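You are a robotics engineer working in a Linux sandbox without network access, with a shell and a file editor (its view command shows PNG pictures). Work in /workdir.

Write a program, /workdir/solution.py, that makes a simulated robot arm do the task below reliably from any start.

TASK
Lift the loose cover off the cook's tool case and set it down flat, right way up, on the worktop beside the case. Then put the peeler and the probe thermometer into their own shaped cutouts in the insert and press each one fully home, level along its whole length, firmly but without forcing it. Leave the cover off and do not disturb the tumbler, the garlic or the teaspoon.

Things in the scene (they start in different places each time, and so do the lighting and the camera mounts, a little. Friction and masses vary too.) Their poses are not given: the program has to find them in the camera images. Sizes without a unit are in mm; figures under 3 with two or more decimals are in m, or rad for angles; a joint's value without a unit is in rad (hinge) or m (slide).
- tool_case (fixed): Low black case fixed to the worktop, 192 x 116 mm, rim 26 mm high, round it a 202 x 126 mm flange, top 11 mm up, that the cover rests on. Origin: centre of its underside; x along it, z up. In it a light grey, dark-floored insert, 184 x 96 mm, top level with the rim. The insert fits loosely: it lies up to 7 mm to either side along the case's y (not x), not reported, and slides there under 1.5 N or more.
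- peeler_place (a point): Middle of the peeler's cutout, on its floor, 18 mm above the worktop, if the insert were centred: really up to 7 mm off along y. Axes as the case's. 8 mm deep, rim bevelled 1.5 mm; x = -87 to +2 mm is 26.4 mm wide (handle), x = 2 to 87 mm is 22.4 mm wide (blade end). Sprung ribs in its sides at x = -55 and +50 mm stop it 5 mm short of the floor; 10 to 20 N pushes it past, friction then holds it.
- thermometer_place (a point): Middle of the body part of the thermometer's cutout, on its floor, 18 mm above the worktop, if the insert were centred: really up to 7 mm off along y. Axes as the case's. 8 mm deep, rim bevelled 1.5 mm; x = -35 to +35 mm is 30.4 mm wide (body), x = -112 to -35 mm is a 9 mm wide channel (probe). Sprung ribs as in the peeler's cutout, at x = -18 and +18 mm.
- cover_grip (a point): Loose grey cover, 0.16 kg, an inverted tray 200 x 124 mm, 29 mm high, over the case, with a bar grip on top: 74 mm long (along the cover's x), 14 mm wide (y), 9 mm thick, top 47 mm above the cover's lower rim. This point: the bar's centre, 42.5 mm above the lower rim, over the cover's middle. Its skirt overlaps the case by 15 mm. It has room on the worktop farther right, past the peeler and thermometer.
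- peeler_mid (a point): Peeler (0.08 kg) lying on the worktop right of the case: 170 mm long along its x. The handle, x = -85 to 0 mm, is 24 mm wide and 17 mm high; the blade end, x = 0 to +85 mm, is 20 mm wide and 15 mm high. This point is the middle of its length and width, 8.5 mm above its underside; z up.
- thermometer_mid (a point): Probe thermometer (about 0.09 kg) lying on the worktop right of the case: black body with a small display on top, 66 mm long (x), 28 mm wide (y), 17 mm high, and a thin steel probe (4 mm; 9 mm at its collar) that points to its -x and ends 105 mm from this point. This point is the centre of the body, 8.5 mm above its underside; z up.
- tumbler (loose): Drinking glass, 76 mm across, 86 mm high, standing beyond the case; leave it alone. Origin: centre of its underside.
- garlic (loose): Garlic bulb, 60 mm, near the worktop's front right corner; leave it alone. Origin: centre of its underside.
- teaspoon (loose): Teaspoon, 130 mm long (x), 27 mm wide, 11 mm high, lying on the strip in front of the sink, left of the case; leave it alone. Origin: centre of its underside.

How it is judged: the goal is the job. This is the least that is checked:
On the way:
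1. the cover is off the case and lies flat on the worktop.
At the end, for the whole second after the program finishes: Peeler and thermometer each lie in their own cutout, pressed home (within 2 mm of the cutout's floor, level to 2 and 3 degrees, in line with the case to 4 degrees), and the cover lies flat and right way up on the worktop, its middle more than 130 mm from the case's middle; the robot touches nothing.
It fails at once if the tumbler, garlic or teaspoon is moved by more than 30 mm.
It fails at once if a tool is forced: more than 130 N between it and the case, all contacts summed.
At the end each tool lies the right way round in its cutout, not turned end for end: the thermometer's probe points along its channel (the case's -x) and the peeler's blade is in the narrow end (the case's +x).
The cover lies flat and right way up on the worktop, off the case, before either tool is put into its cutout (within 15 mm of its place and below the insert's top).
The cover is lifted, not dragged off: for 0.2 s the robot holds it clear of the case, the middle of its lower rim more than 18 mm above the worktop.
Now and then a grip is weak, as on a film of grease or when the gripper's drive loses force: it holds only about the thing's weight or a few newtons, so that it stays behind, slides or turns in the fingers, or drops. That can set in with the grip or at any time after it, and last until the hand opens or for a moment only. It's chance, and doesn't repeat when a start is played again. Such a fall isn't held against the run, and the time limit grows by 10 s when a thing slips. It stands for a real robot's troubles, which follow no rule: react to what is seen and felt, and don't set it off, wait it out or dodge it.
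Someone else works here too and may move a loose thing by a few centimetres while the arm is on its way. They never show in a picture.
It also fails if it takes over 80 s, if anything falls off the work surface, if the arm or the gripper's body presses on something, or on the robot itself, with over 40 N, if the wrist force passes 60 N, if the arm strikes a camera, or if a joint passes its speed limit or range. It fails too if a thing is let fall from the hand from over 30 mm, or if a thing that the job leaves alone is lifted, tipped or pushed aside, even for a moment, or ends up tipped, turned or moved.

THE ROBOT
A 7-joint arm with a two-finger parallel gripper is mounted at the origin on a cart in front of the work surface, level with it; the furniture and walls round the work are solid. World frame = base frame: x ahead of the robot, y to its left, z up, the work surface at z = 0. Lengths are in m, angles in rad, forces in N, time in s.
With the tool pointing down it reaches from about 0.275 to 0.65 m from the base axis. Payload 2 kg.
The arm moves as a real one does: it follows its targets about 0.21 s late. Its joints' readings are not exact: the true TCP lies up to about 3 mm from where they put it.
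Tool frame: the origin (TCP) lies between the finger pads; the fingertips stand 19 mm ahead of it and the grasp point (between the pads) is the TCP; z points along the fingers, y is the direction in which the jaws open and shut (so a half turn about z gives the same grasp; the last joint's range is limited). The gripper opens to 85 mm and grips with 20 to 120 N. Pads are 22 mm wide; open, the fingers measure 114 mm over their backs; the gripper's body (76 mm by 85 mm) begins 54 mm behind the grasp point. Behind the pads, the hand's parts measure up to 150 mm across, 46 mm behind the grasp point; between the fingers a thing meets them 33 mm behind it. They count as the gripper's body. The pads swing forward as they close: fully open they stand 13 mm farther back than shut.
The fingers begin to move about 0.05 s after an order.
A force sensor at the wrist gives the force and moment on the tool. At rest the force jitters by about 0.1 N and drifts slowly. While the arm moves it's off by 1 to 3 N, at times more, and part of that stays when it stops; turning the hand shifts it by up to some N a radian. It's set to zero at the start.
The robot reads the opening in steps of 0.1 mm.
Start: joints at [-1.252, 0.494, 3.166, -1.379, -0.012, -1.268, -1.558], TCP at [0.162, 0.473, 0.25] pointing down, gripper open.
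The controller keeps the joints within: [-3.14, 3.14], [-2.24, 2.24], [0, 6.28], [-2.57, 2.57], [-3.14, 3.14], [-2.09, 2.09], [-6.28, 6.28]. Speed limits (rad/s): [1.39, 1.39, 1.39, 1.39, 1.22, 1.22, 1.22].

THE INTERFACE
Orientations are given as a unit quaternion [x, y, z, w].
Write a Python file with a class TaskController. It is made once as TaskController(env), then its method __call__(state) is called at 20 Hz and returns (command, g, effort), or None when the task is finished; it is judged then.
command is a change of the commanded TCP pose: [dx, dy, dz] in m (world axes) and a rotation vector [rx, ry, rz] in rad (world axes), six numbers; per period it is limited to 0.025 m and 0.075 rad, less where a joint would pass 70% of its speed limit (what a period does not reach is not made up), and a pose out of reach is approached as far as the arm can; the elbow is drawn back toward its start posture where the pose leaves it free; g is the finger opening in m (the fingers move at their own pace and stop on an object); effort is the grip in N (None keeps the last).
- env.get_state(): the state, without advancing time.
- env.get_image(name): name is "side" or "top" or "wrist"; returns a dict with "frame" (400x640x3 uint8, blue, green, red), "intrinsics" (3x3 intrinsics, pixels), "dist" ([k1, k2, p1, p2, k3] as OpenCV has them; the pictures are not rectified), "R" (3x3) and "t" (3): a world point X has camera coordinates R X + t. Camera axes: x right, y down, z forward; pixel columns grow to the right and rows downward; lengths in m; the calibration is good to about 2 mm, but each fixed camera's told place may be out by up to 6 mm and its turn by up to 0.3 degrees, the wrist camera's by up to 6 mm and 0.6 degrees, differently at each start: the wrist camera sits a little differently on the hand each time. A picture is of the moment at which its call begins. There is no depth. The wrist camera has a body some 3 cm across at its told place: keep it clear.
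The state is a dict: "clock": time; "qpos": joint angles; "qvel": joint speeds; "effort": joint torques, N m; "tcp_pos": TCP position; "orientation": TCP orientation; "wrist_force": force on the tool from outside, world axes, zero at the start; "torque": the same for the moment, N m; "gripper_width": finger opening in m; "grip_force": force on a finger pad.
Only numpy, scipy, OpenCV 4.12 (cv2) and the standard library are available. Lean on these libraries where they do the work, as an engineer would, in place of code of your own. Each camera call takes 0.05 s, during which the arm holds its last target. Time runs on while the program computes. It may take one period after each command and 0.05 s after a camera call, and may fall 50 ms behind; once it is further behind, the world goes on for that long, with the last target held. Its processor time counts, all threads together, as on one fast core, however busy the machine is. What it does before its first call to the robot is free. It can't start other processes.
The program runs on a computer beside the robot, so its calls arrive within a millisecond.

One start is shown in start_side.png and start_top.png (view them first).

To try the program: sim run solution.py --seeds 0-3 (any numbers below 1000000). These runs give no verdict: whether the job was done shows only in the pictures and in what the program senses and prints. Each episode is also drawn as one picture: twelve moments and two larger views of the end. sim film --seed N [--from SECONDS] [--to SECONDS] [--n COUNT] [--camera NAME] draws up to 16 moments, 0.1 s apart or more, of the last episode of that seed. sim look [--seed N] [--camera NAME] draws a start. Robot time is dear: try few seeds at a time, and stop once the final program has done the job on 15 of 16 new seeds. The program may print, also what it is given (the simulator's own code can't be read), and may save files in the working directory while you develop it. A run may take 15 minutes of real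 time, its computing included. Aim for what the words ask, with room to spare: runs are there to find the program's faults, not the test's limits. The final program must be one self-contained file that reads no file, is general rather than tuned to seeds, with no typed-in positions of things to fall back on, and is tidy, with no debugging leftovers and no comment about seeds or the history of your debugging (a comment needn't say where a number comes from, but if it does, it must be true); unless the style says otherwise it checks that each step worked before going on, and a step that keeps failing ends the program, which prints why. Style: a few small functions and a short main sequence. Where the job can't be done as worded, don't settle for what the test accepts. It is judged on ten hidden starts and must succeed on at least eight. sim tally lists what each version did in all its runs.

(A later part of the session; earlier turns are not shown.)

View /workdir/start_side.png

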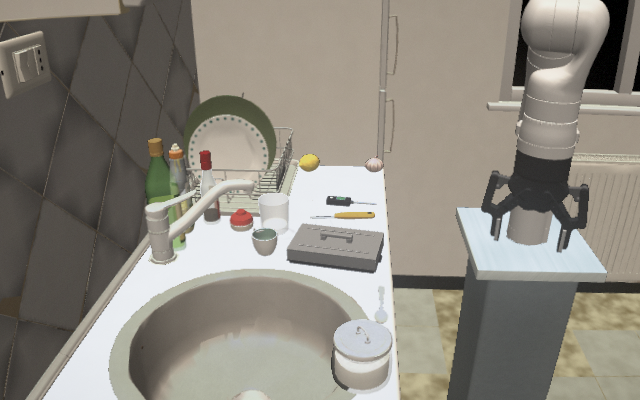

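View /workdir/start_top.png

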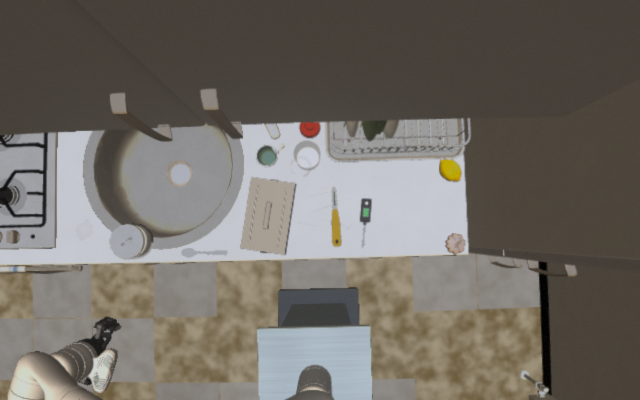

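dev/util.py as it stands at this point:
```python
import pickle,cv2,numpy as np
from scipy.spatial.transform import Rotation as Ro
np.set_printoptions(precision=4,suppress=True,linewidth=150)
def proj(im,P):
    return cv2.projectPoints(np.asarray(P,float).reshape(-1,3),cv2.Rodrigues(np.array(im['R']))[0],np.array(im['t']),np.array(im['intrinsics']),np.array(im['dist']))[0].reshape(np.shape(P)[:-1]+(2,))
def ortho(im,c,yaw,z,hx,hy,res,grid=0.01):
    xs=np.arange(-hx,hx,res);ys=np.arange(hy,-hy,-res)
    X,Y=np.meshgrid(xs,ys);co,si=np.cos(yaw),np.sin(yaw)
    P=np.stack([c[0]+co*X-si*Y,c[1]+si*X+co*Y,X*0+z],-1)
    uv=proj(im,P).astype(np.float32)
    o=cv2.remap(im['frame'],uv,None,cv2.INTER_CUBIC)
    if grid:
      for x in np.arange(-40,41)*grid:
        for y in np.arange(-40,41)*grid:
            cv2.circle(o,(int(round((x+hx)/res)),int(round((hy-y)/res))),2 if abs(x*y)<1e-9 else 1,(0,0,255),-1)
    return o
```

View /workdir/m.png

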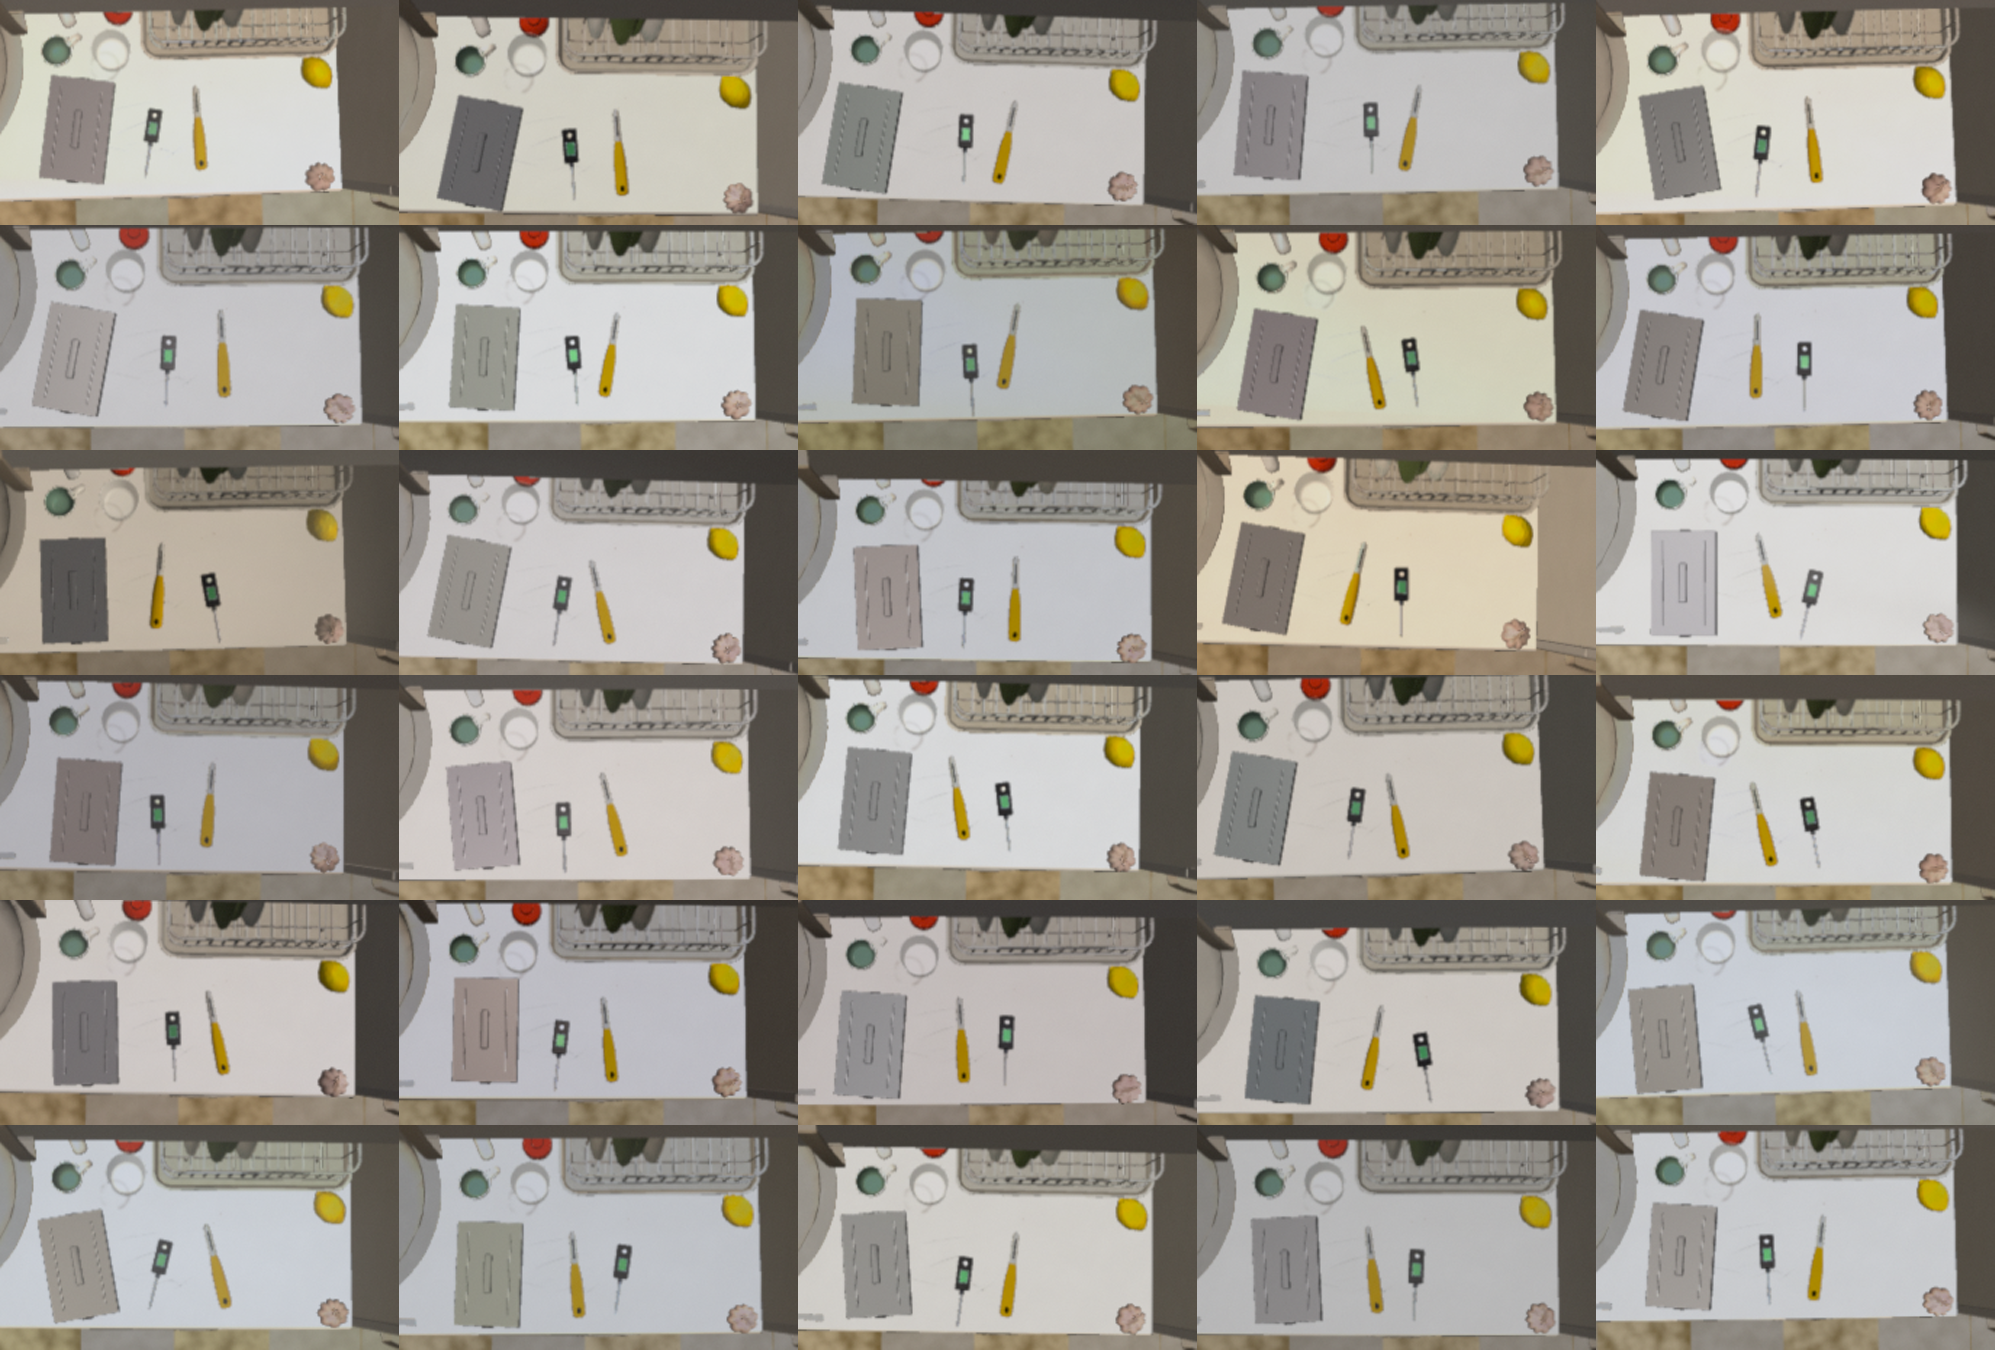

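```bash
cd /workdir; cat > dev/vision.py <<'E'
"""Uncover the cook's tool case, then press the peeler and the thermometer into their cutouts.

Things are found by fitting their outlines to the edges in a picture. Heights are found by touch.
Poses are 4x4 matrices in metres; the shapes are written in millimetres.
"""
from dataclasses import dataclass

import cv2
import numpy as np
from scipy.optimize import least_squares
from scipy.spatial.transform import Rotation

cv2.setNumThreads(1)

MM = 1e-3
DEG = np.pi / 180
DT = 0.05


# ---------------------------------------------------------------- poses

def pose(xyz=(0, 0, 0), rotvec=(0, 0, 0)):
    T = np.eye(4)
    T[:3, :3] = Rotation.from_rotvec(rotvec).as_matrix()
    T[:3, 3] = xyz
    return T


def flat(x, y, z, yaw=0.0):
    return pose((x, y, z), (0, 0, yaw))


def yaw_of(T):
    return np.arctan2(T[1, 0], T[0, 0])


def tilt_of(T):
    return np.arccos(min(1.0, abs(T[2, 2])))


def levelled(T, z):
    return flat(T[0, 3], T[1, 3], z, yaw_of(T))


def relative(frame, T):
    return np.linalg.inv(frame) @ T


def transform(T, points):
    return points @ T[:3, :3].T + T[:3, 3]


def hand_pose(state):
    return pose(state["tcp_pos"], Rotation.from_quat(state["orientation"]).as_rotvec())


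DOWN = pose(rotvec=(np.pi, 0, 0))  # the hand pointing down, jaws across a thing's x


# ---------------------------------------------------------------- shapes

DARK, LIGHT, YELLOW, GREEN = range(4)  # what an outline's inside has more of than its outside


def edges(corners, colour, step=4.0, wall=0.0):
    """Points along a polyline that has its inside on the left, one row each:
    position (3), direction (3), height of the wall below it, colour."""
    rows = []
    for a, b in zip(np.array(corners[:-1], float), np.array(corners[1:], float)):
        length = np.linalg.norm(b - a)
        n = max(1, round(length / step))
        for u in (np.arange(n) + 0.5) / n:
            rows.append([*(a + u * (b - a)) * MM, *(b - a) / length, wall * MM, colour])
    return np.array(rows)


def symmetric(profile, z, colour, **options):
    """Closed outline at height z from (x, half width) pairs."""
    ring = [(x, -w, z) for x, w in profile] + [(x, w, z) for x, w in profile[::-1]]
    return edges(ring + ring[:1], colour, **options)


def box(x0, x1, half_width, z, colour, **options):
    return symmetric([(x0, half_width), (x1, half_width)], z, colour, **options)


def fingertip_reach(opening):
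    """How far the fingertips stand ahead of the TCP; they swing on a 57 mm link."""
    return np.sqrt(0.057 ** 2 - (opening / 2 - 0.006) ** 2) - 0.0378


def pad_outline(opening):
    """The pads' silhouette as the wrist camera sees it, in the tool frame."""
    y, z = opening / 2 / MM, fingertip_reach(opening) / MM
    lines = [[(9, y, z), (-8, y, z)], [(-11, y + 1, z), (-11, y + 6.5, z)],
             [(-11, -y - 6.5, z), (-11, -y - 1, z)], [(-8, -y, z), (9, -y, z)]]
    return np.vstack([edges(line, DARK, step=0.7) for line in lines])


def hand_boxes(opening):
    """Corners of boxes that enclose the pads, the finger links and the palm, in the tool frame."""
    y, z = opening / 2 / MM, fingertip_reach(opening) / MM
    spans = [((-39, 39), (-45, 45), (-75, -54))]
    for s in (-1, 1):
        spans.append(((-12, 12), (s * (y - 1), s * (y + 9)), (z - 40, z + 1)))
        spans.append(((-15, 20), (s * (y + 2), s * (y + 55)), (-70, z - 18)))
        spans.append(((-20, 20), (s * min(y - 1, 18), s * (y + 9)), (-70, z - 45)))
    return [np.stack(np.meshgrid(*span), -1).reshape(-1, 3) * MM for span in spans]


# Each shape's origin is the middle of its underside (of its top, for the insert).
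COVER = box(-100, 100, 62, 29, DARK, step=8, wall=29)
INSERT = box(-92, 92, 48, 0, LIGHT)
PEELER = symmetric([(-85, 6), (-82, 10.5), (-77, 11.7), (-50, 12), (-25, 11.8), (-10, 11), (5, 9.3),
                    (21, 6.8)], 8.5, YELLOW, step=3)
THERMOMETER = np.vstack([box(-33, 33, 14, 16, DARK, wall=15), box(-15, 8, 7.5, 17.5, GREEN, step=2),
                         box(-105, -41, 2, 8.5, DARK, step=5)])


# ---------------------------------------------------------------- vision

class View:
    """An undistorted picture, split into the outline colours, and its camera."""

    def __init__(self, image, correction=np.eye(4)):
        K = np.array(image["intrinsics"], float)
        self.frame = cv2.undistort(image["frame"], K, np.array(image["dist"], float))
        b, g, r = cv2.split(self.frame.astype(np.float32))
        grey = (b + g + r) / 3
        self.colours = cv2.merge([-grey, grey, np.maximum(np.minimum(r, g) - b - 0.25 * r, 0),
                                  2 * np.maximum(g - np.maximum(r, b) - 0.08 * g, 0)])
        extrinsics = np.c_[image["R"], image["t"]] @ correction
        self.matrix = K @ extrinsics
        self.eye = -extrinsics[:, :3].T @ extrinsics[:, 3]
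        self.clear = np.zeros(grey.shape, np.uint8)
        self.clear[3:-3, 3:-3] = 1

    def project(self, points):
        p = transform(self.matrix, points)
        return p[:, :2] / p[:, 2:]

    def hide(self, points):
        cv2.fillConvexPoly(self.clear, cv2.convexHull(self.project(points).astype(np.int32)), 0)

    def overhead(self, picture, corner, size, z, cell):
        """The picture as a map of the plane at height z: rows along x, columns along y."""
        to_world = np.array([[0, cell, corner[0]], [cell, 0, corner[1]], [0, 0, z], [0, 0, 1]])
        shape = (int(size[1] / cell), int(size[0] / cell))
        return cv2.warpPerspective(picture, self.matrix @ to_world, shape,
                                   flags=cv2.INTER_LINEAR | cv2.WARP_INVERSE_MAP)


def search(view, shape, centre, radius, z, yaws, cell=2 * MM):
    """The level pose within `radius` (x, y) of `centre` whose outline lies best on the picture's edges."""
    pad = int(np.linalg.norm(shape[:, :2], axis=1).max() / cell) + 2
    half = (np.array(radius) / cell).astype(int)
    corner, size = centre - (half + pad) * cell, (2 * (half + pad) + 1.5) * cell
    height = z + np.median(shape[:, 2])
    colours = view.overhead(cv2.GaussianBlur(view.colours, (0, 0), 0.7), corner, size, height, cell)
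    clear = cv2.erode(view.overhead(view.clear, corner, size, height, cell), np.ones((5, 5), np.uint8))
    slope = np.stack([cv2.Sobel(colours, -1, 0, 1), cv2.Sobel(colours, -1, 1, 0)])
    slope *= clear[..., None] / (np.hypot(*slope) + 50)
    slope = np.ascontiguousarray(slope.transpose(3, 0, 1, 2))
    rows, columns = 2 * half + 1
    best = (-np.inf, None)
    for yaw in yaws:
        turn = flat(0, 0, 0, yaw)[:2, :2]
        places = np.rint(shape[::2, :2] @ turn.T / cell).astype(int) + pad
        directions = (shape[::2, 3:5] @ turn.T).astype(np.float32)
        score = np.zeros((rows, columns), np.float32)
        for (i, j), (tx, ty), colour in zip(places, directions, shape[::2, 7].astype(int)):
            sx, sy = slope[colour, :, i:i + rows, j:j + columns]
            score += tx * sy - ty * sx
        _, peak, _, (j, i) = cv2.minMaxLoc(score)
        if peak > best[0]:
            best = (peak, flat(*(centre + (np.array([i, j]) - half) * cell), z, yaw))
    return best[1]


def match_edges(view, shape, T, reach):
    """For each outline point in sight, the strongest edge within `reach` pixels across the outline.
    Returns the points, the outline's normals in the picture, the edges and which of them are real."""
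    points = shape[:, :3].copy()
    to_eye = transform(np.linalg.inv(T), view.eye) - points
    wall_in_sight = shape[:, 4] * to_eye[:, 0] - shape[:, 3] * to_eye[:, 1] > 0
    points[:, 2] -= shape[:, 6] * wall_in_sight
    pixels = view.project(transform(T, points))
    along = view.project(transform(T, points + MM * shape[:, 3:6])) - pixels
    normals = along[:, ::-1] * [-1, 1] / np.linalg.norm(along, axis=1, keepdims=True)
    offsets = np.arange(-reach - 1, reach + 1.1, 0.5)
    lines = (pixels[:, None] + offsets[:, None] * normals[:, None]).astype(np.float32)
    in_sight = cv2.remap(view.clear, lines, None, cv2.INTER_NEAREST).all(axis=1)
    index = np.arange(len(shape))
    profiles = cv2.remap(view.colours, lines, None, cv2.INTER_LINEAR)[index, :, shape[:, 7].astype(int)]
    drops, offsets = profiles[:, :-4] - profiles[:, 4:], offsets[2:-2]
    peak = drops.argmax(axis=1)
    strength = drops[index, peak]
    weights = np.maximum(drops - 0.5 * strength[:, None], 1e-6) * (abs(offsets - offsets[peak, None]) <= 1.5)
    found = pixels + normals * (weights @ offsets / weights.sum(axis=1))[:, None]
    return points[in_sight], normals[in_sight], found[in_sight], strength[in_sight] > 7


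def fit(view, shape, guess, leeway, reach=10):
    """Refine a pose on the picture's edges. `leeway` is how far the guess may be out along and about
    its own axes (mm, degrees). Returns the pose and the share of the outline in sight that lies on edges."""
    scale = np.array(leeway) * ([MM] * 3 + [DEG] * 3)

    def moved(u):
        return guess @ pose(*np.split(u * scale, 2))

    def misses(u):
        return np.sum((view.project(transform(moved(u), points)) - found) * normals, axis=1)

    def cost(u):
        miss = misses(u)[real]
        return np.r_[miss / (1 + (3 * miss / r) ** 2) ** 0.45, u]

    u = np.zeros(6)
    for r in (reach, (reach + 3) // 2, 3, 3):
        points, normals, found, real = match_edges(view, shape, moved(u), r)
        u = least_squares(cost, u, method="lm", max_nfev=70, xtol=1e-3).x
    return moved(u), np.sum(real & (abs(misses(u)) < 1.5)) / max(len(points), len(shape) / 3)
E
cat > dev/a2.py <<'E'
from util import *
from vision import *
import time
log,ims=pickle.load(open('p1.pkl','rb'))
D={(t,n):(im,st) for t,n,im,st in ims}
def show(T): return f"{T[:3,3]*1e3} {np.degrees(Rotation.from_matrix(T[:3,:3]).as_rotvec())}"
def draw(v,shape,T,img=None,s=3):
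    if img is None: img=cv2.resize(v.frame,None,fx=s,fy=s,interpolation=cv2.INTER_CUBIC); img[cv2.resize(v.clear,None,fx=s,fy=s)==0,0]+=50
    p,n,f,r=match_edges(v,shape,T,3)
    for q in v.project(transform(T,p)): cv2.circle(img,tuple(np.rint(q*s+(s-1)/2).astype(int)),1,(0,0,255),-1)
    for q in f[r]: cv2.circle(img,tuple(np.rint(q*s+(s-1)/2).astype(int)),1,(255,255,0),-1)
    return img
def wv(tag,M):
    im,st=D[tag,'wrist'];H=hand_pose(st);v=View(im,H@M@np.linalg.inv(H))
    for b in hand_boxes(st['gripper_width']): v.hide(transform(H,b))
    return v,H
if __name__=='__main__':
  out=[]
  for tag in ('c22','c13','c09','c06','placed','in14','pe','lift'):
    im,st=D[tag,'wrist'];v=View(im);H=hand_pose(st);S=pad_outline(st['gripper_width'])
    t=time.time();T,q=fit(v,S,H,(4,4,4,.01,.01,.4),reach=20);print(tag,show(relative(H,T)),q,time.time()-t)
    if tag=='c13': M=relative(H,T)
    if tag in('c13','c06'):out.append(draw(v,S,T)[600:1000,400:1700])
  cv2.imwrite('../m0.png',np.vstack(out))
  top=View(D['start','top'][0]);G={}
  for n,S,z,y in (('cover',COVER,.011,np.arange(-90,90,3)),('pe',PEELER,0,np.arange(-180,180,6)),('th',THERMOMETER,0,np.arange(-180,180,6))):
    t=time.time();G[n]=search(top,S,np.array([.46,0]),(.12,.3),z,y*DEG);print(n,show(G[n]),time.time()-t)
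  out=[]
  for n,S,z,tags in (('cover',COVER,.011,'c22 c13 c09 c06 grip'),('pe',PEELER,0,'c22 c13 tools pe th'),('th',THERMOMETER,0,'c22 tools pe th'),('cover',INSERT,.026,'in14 in08 in08b touch2')):
    for tag in tags.split():
        v,H=wv(tag,M);t=time.time()
        g=search(v,S,G[n][:2,3],(.05,.05),z,np.arange(-30,30,4)*DEG);T,q=fit(v,S,g,(5,5,10,5,5,5));print(n,tag,show(T),round(q,2),round(time.time()-t,3))
        if (n,tag) in(('cover','c13'),('pe','pe'),('th','th'),('cover','in08b')): out.append(draw(v,S,T)[:,500:1450])
  cv2.imwrite('../m1.png',np.vstack([np.hstack(out[:2]),np.hstack(out[2:])]))
  v,H=wv('lift',M);T,q=fit(v,COVER,H@DOWN@flat(0,0,-.053),(5,5,10,5,5,5),15);print(show(relative(H@DOWN,T)),q)
E
cd dev; python3 a2.py
```

View /workdir/m0.png

View /workdir/m1.png

```text
c22 [ 3.5531  3.3963 -0.9793] [-0.     0.    -0.105] 1.0 0.010859966278076172
c13 [ 3.6326  3.3613 -1.001 ] [ 0.      0.     -0.0237] 1.0 0.01611495018005371
c09 [ 3.5111  3.3821 -0.9298] [-0.      0.     -0.1401] 1.0 0.00874781608581543
c06 [ 3.4532  3.4484 -0.8682] [-0.      0.     -0.0847] 1.0 0.008430242538452148
placed [ 3.5702  3.4116 -0.8362] [-0.      0.     -0.1492] 1.0 0.013614892959594727
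in14 [ 3.634   3.4048 -1.004 ] [-0.      0.     -0.0351] 1.0 0.011595010757446289
pe [ 3.5579  3.4154 -0.8013] [-0.      0.     -0.1512] 1.0 0.013162612915039062
lift [4.0496 1.6164 0.8513] [ 0.      0.     -0.0331] 0.796875 0.029825687408447266
cover [464. 122.  11.] [0. 0. 9.] 0.12932491302490234
pe [452. -64.   0.] [ 0.  0. -6.] 0.09079384803771973
th [ 474. -162.    0.] [  0.   0. -12.] 0.11510229110717773
cover c22 [467.9707 119.0379  10.622 ] [-0.0004 -0.2751 10.5029] 0.96 0.018
cover c13 [467.6448 118.9982   9.9974] [-0.1785 -0.2456 10.5705] 1.0 0.016
cover c09 [467.4512 118.9942   9.9781] [-0.1562 -0.3293 10.524 ] 1.0 0.017
cover c06 [467.2813 119.0913   9.8247] [-0.3223 -0.2154 10.5795] 1.0 0.016
cover grip [467.4143 120.0211   9.9677] [-0.1715 -0.263  10.1002] 1.0 0.018
pe c22 [457.2626 -70.6435  -3.3056] [-4.4511  2.8108 -4.5622] 1.0 0.02
pe c13 [454.9637 -66.7266   4.3176] [-8.2898  1.3453 -3.9426] 0.97 0.024
pe tools [456.5029 -67.2973  -6.17  ] [ 0.2574  2.6733 -4.326 ] 1.0 0.017
pe pe [456.0599 -68.4215  -1.6862] [ 0.2592  4.0948 -4.3465] 1.0 0.018
pe th [456.0868 -68.1456   0.0333] [ 4.3303  2.1004 -4.5137] 0.75 0.023
th c22 [ 482.12   -173.2256   -8.2386] [ 3.1129 -5.1554 -7.293 ] 0.81 0.027
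th tools [ 481.7982 -168.4093   -4.9838] [ 0.6711 -6.3471 -9.6776] 0.94 0.03
th pe [ 478.3417 -165.1245    3.4944] [ -1.7682   4.0363 -10.6487] 0.82 0.031
th th [ 481.2088 -168.2143   -5.9742] [ -3.0761  -5.8923 -10.7674] 0.83 0.03
cover in14 [468.0197 116.5021  26.149 ] [-0.0168 -0.2627 10.5101] 1.0 0.02
cover in08 [467.8307 116.3782  26.2522] [ 0.1871 -0.2057 10.4738] 1.0 0.021
cover in08b [467.8336 116.3584  26.2091] [ 0.2732 -0.1665 10.4747] 1.0 0.021
cover touch2 [467.6755 116.3818  26.1468] [ 0.0726 -0.3468 10.4759] 1.0 0.021
[  3.509    0.1517 -54.4532] [ 0.0764 -0.1485  0.8181] 1.0
```

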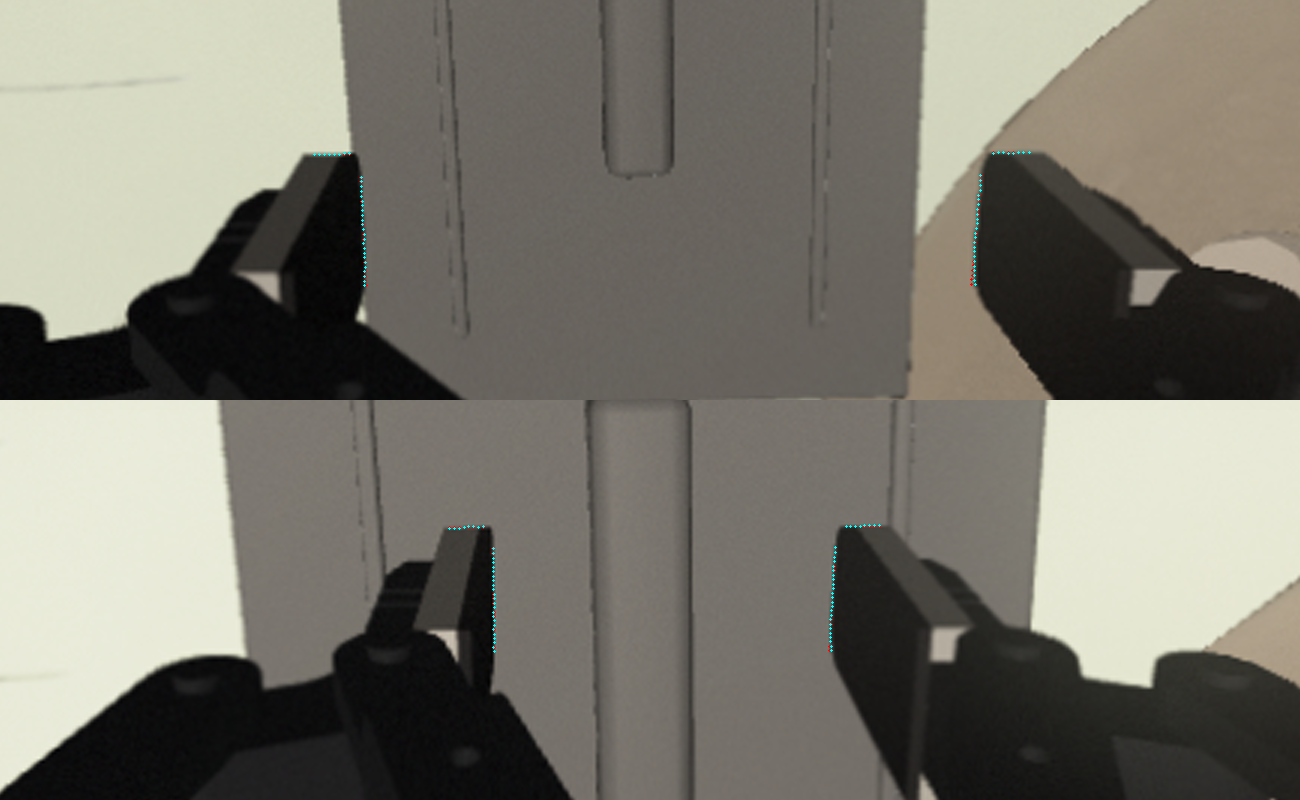

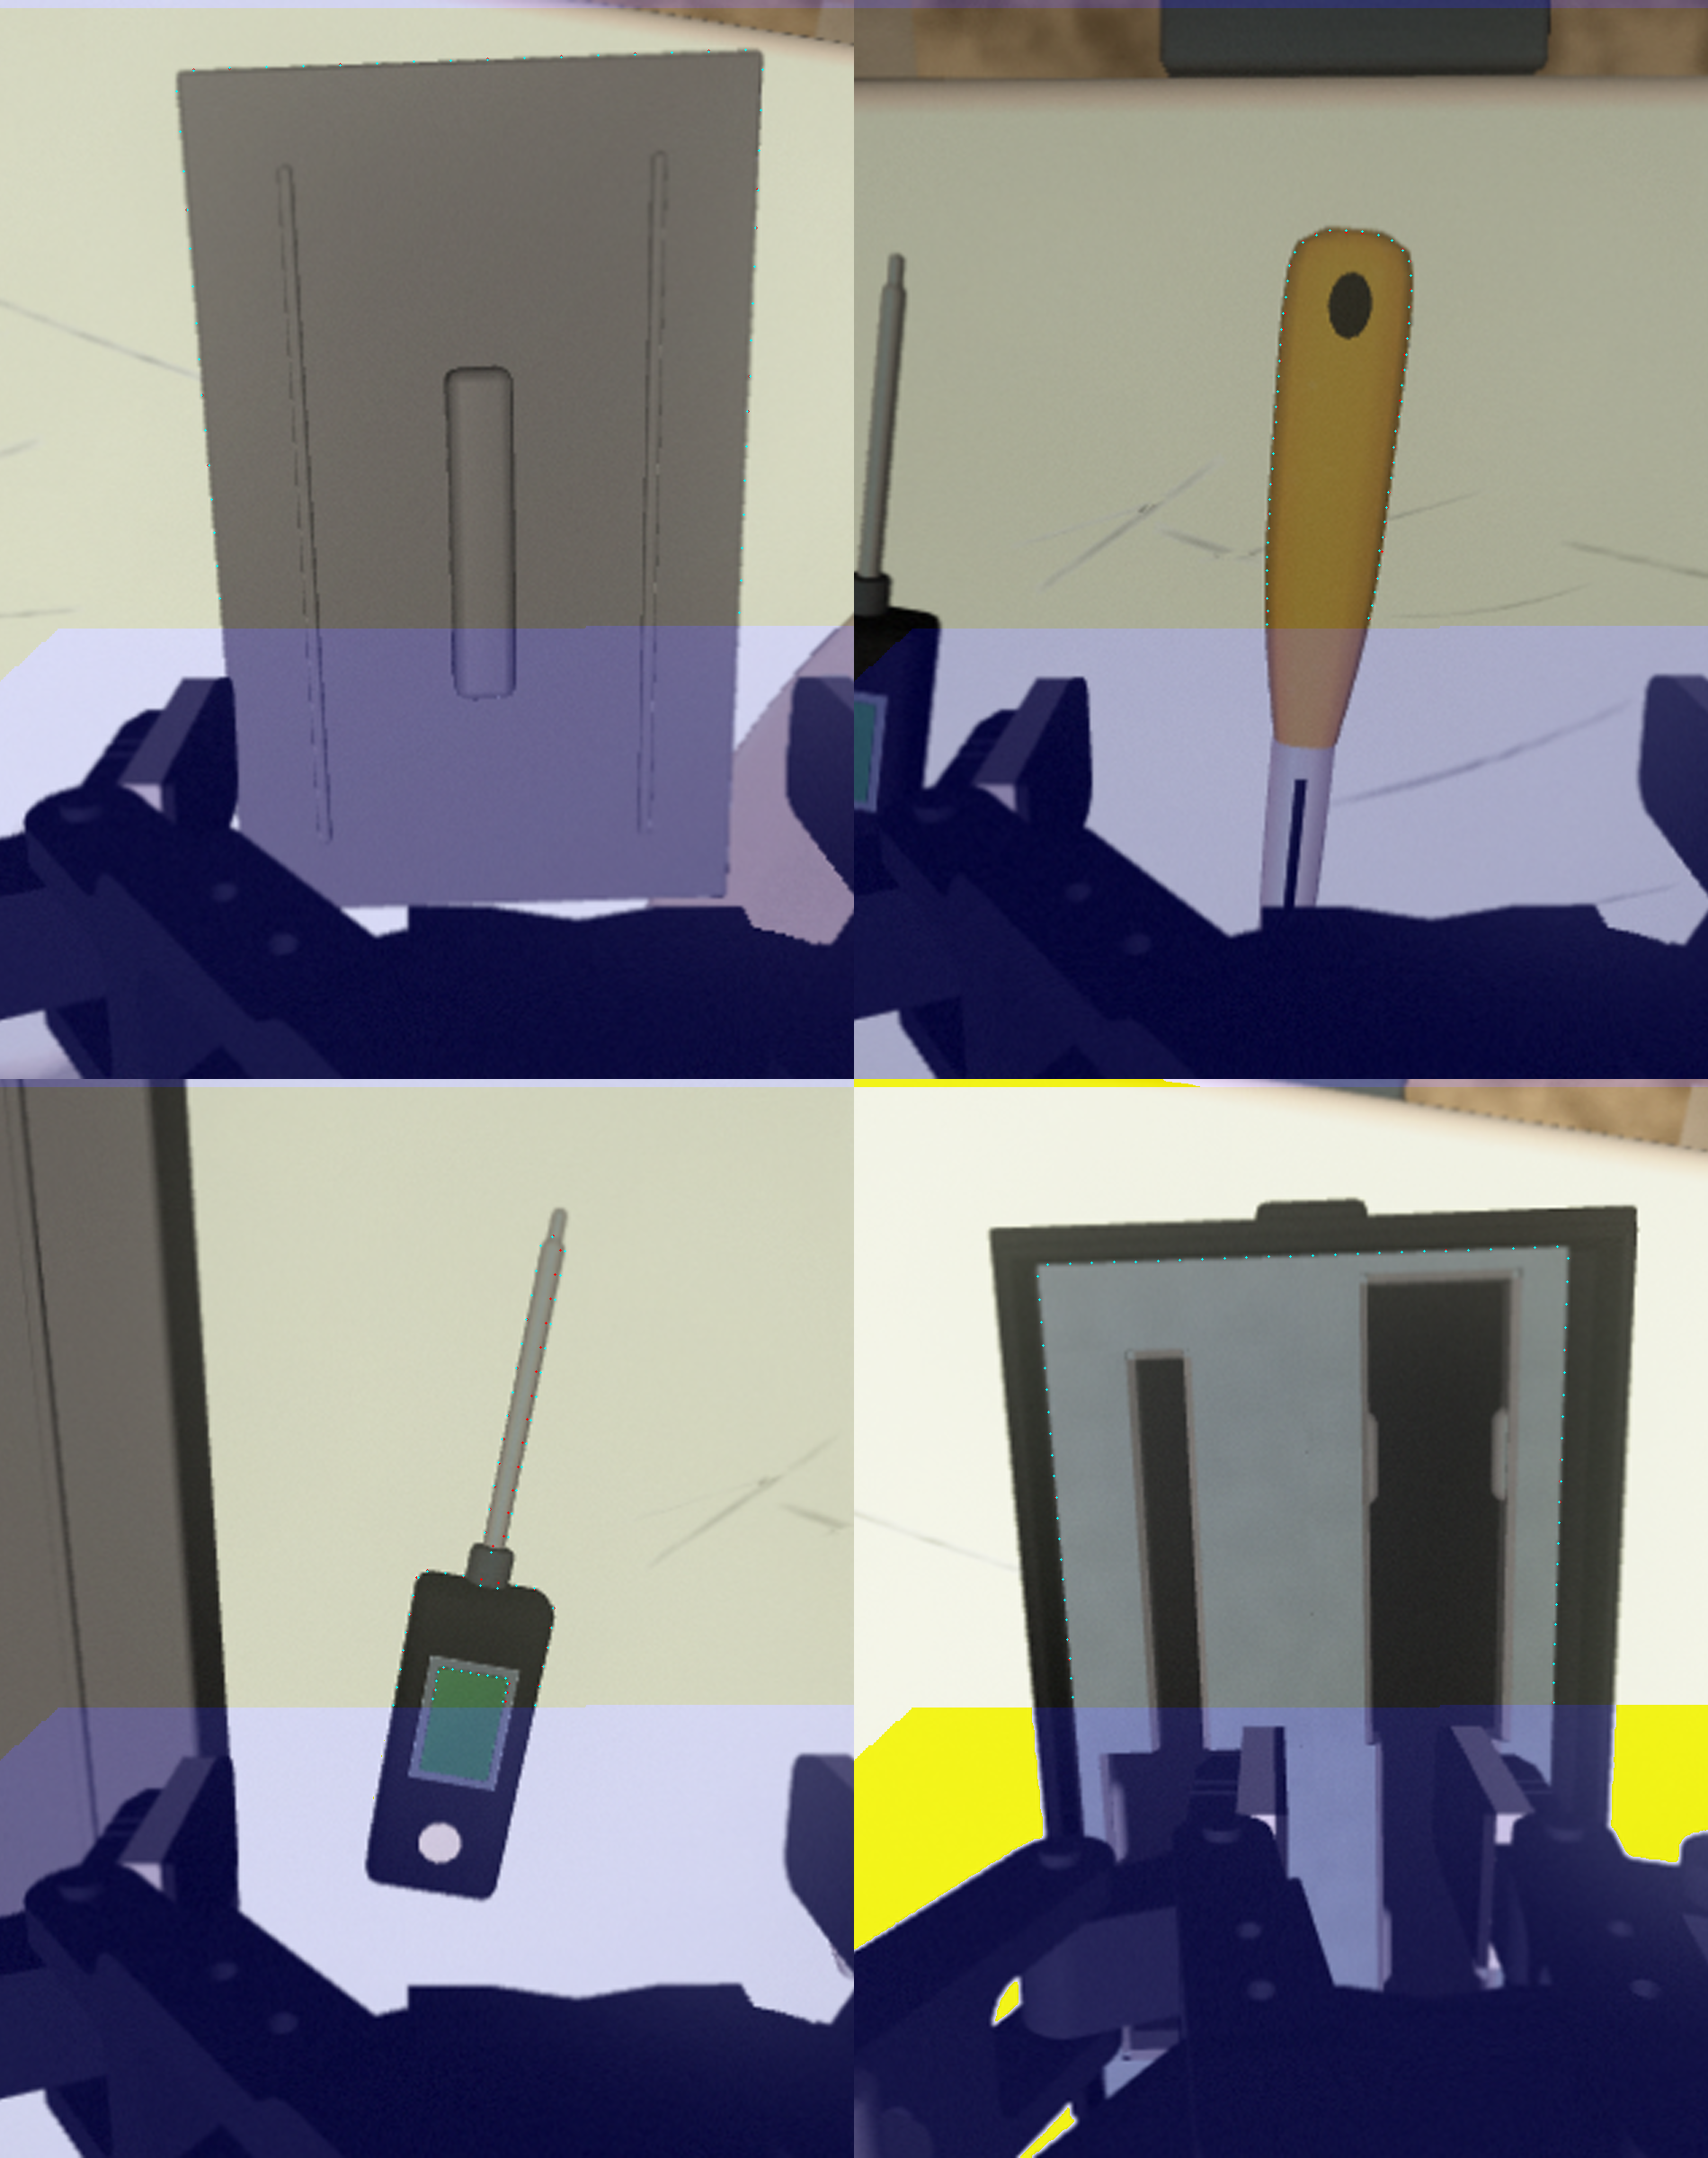

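```bash
cd /workdir/dev; python3 - <<'E'
s=open('vision.py').read()
a=s.index("    spans = [((-39");b=s.index("    return [np.stack(np.meshgrid")
s=s[:a]+'''    spans = [((-14, 14), (-60, 60), (-60, -54))]
    for s in (-1, 1):
        spans.append(((-12, 12), (s * (y - 1), s * (y + 9)), (z - 40, z + 1)))
        spans.append(((-15, 15), (s * (y + 6), s * (y + 50)), (-54, z - 34)))
        spans.append(((-8, 8), (s * (y + 6), s * (y + 18)), (z - 34, z - 14)))
'''+s[b:]
open('vision.py','w').write(s)
E
sed -i 's/img\[cv2.resize(v.clear,None,fx=s,fy=s)==0,0\]+=50/img[cv2.resize(v.clear,None,fx=s,fy=s)==0,0]=130/' a2.py
cat > a3.py <<'E'
from a2 import *
im,st=D['c13','wrist'];H=hand_pose(st);M=relative(H,fit(View(im),pad_outline(st['gripper_width']),H,(4,4,4,.01,.01,.4),reach=20)[0])
def orth(v,T,z,hx,hy,res=0.000125):
    A=T@np.array([[res,0,-hx],[0,-res,hy],[0,0,z],[0,0,1]])
    o=cv2.warpPerspective(v.frame,v.matrix@A,(int(2*hx/res),int(2*hy/res)),flags=cv2.INTER_CUBIC|cv2.WARP_INVERSE_MAP)
    for x in np.arange(-30,31)*.005:
        for y in np.arange(-30,31)*.005:
            cv2.circle(o,(int(round((x+hx)/res)),int(round((hy-y)/res))),2 if abs(x*y)<1e-9 else 1,(0,0,255),-1)
    return o
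if __name__=='__main__':
  out=[]
  for S,g,z,hy,tags in ((INSERT,flat(.468,.1164,.026,10.5*DEG),0,.05,'in14'),(PEELER,flat(.456,-.068,0,-4.4*DEG),.0085,.018,'tools pe'),(THERMOMETER,flat(.48,-.166,0,-10*DEG),.017,.018,'th')):
    for tag in tags.split():
        v,H=wv(tag,M);T,q=fit(v,S,g,(5,5,.01,.01,.01,5));print(tag,show(T),q);out.append(orth(v,T,z,.11,hy))
  cv2.imwrite('../m0.png',np.vstack(out))
  cv2.imwrite('../m1.png',np.vstack([draw(wv(t,M)[0],INSERT,g,s=2)[400:] for t in ('in14','in08b','c06')]))
E
python3 a3.py
```

View /workdir/m0.png

View /workdir/m1.png

```text
in14 [468.1747 116.5246  26.0006] [ 0.0001 -0.0006 10.5123] 1.0
tools [456.7314 -68.77    -0.0002] [-0.0001 -0.     -4.9272] 1.0
pe [456.4254 -68.5818  -0.    ] [ 0.      0.0001 -4.6619] 1.0
th [ 477.2798 -167.866    -0.0001] [  0.0002  -0.0001 -10.2756] 0.7456140350877193
```

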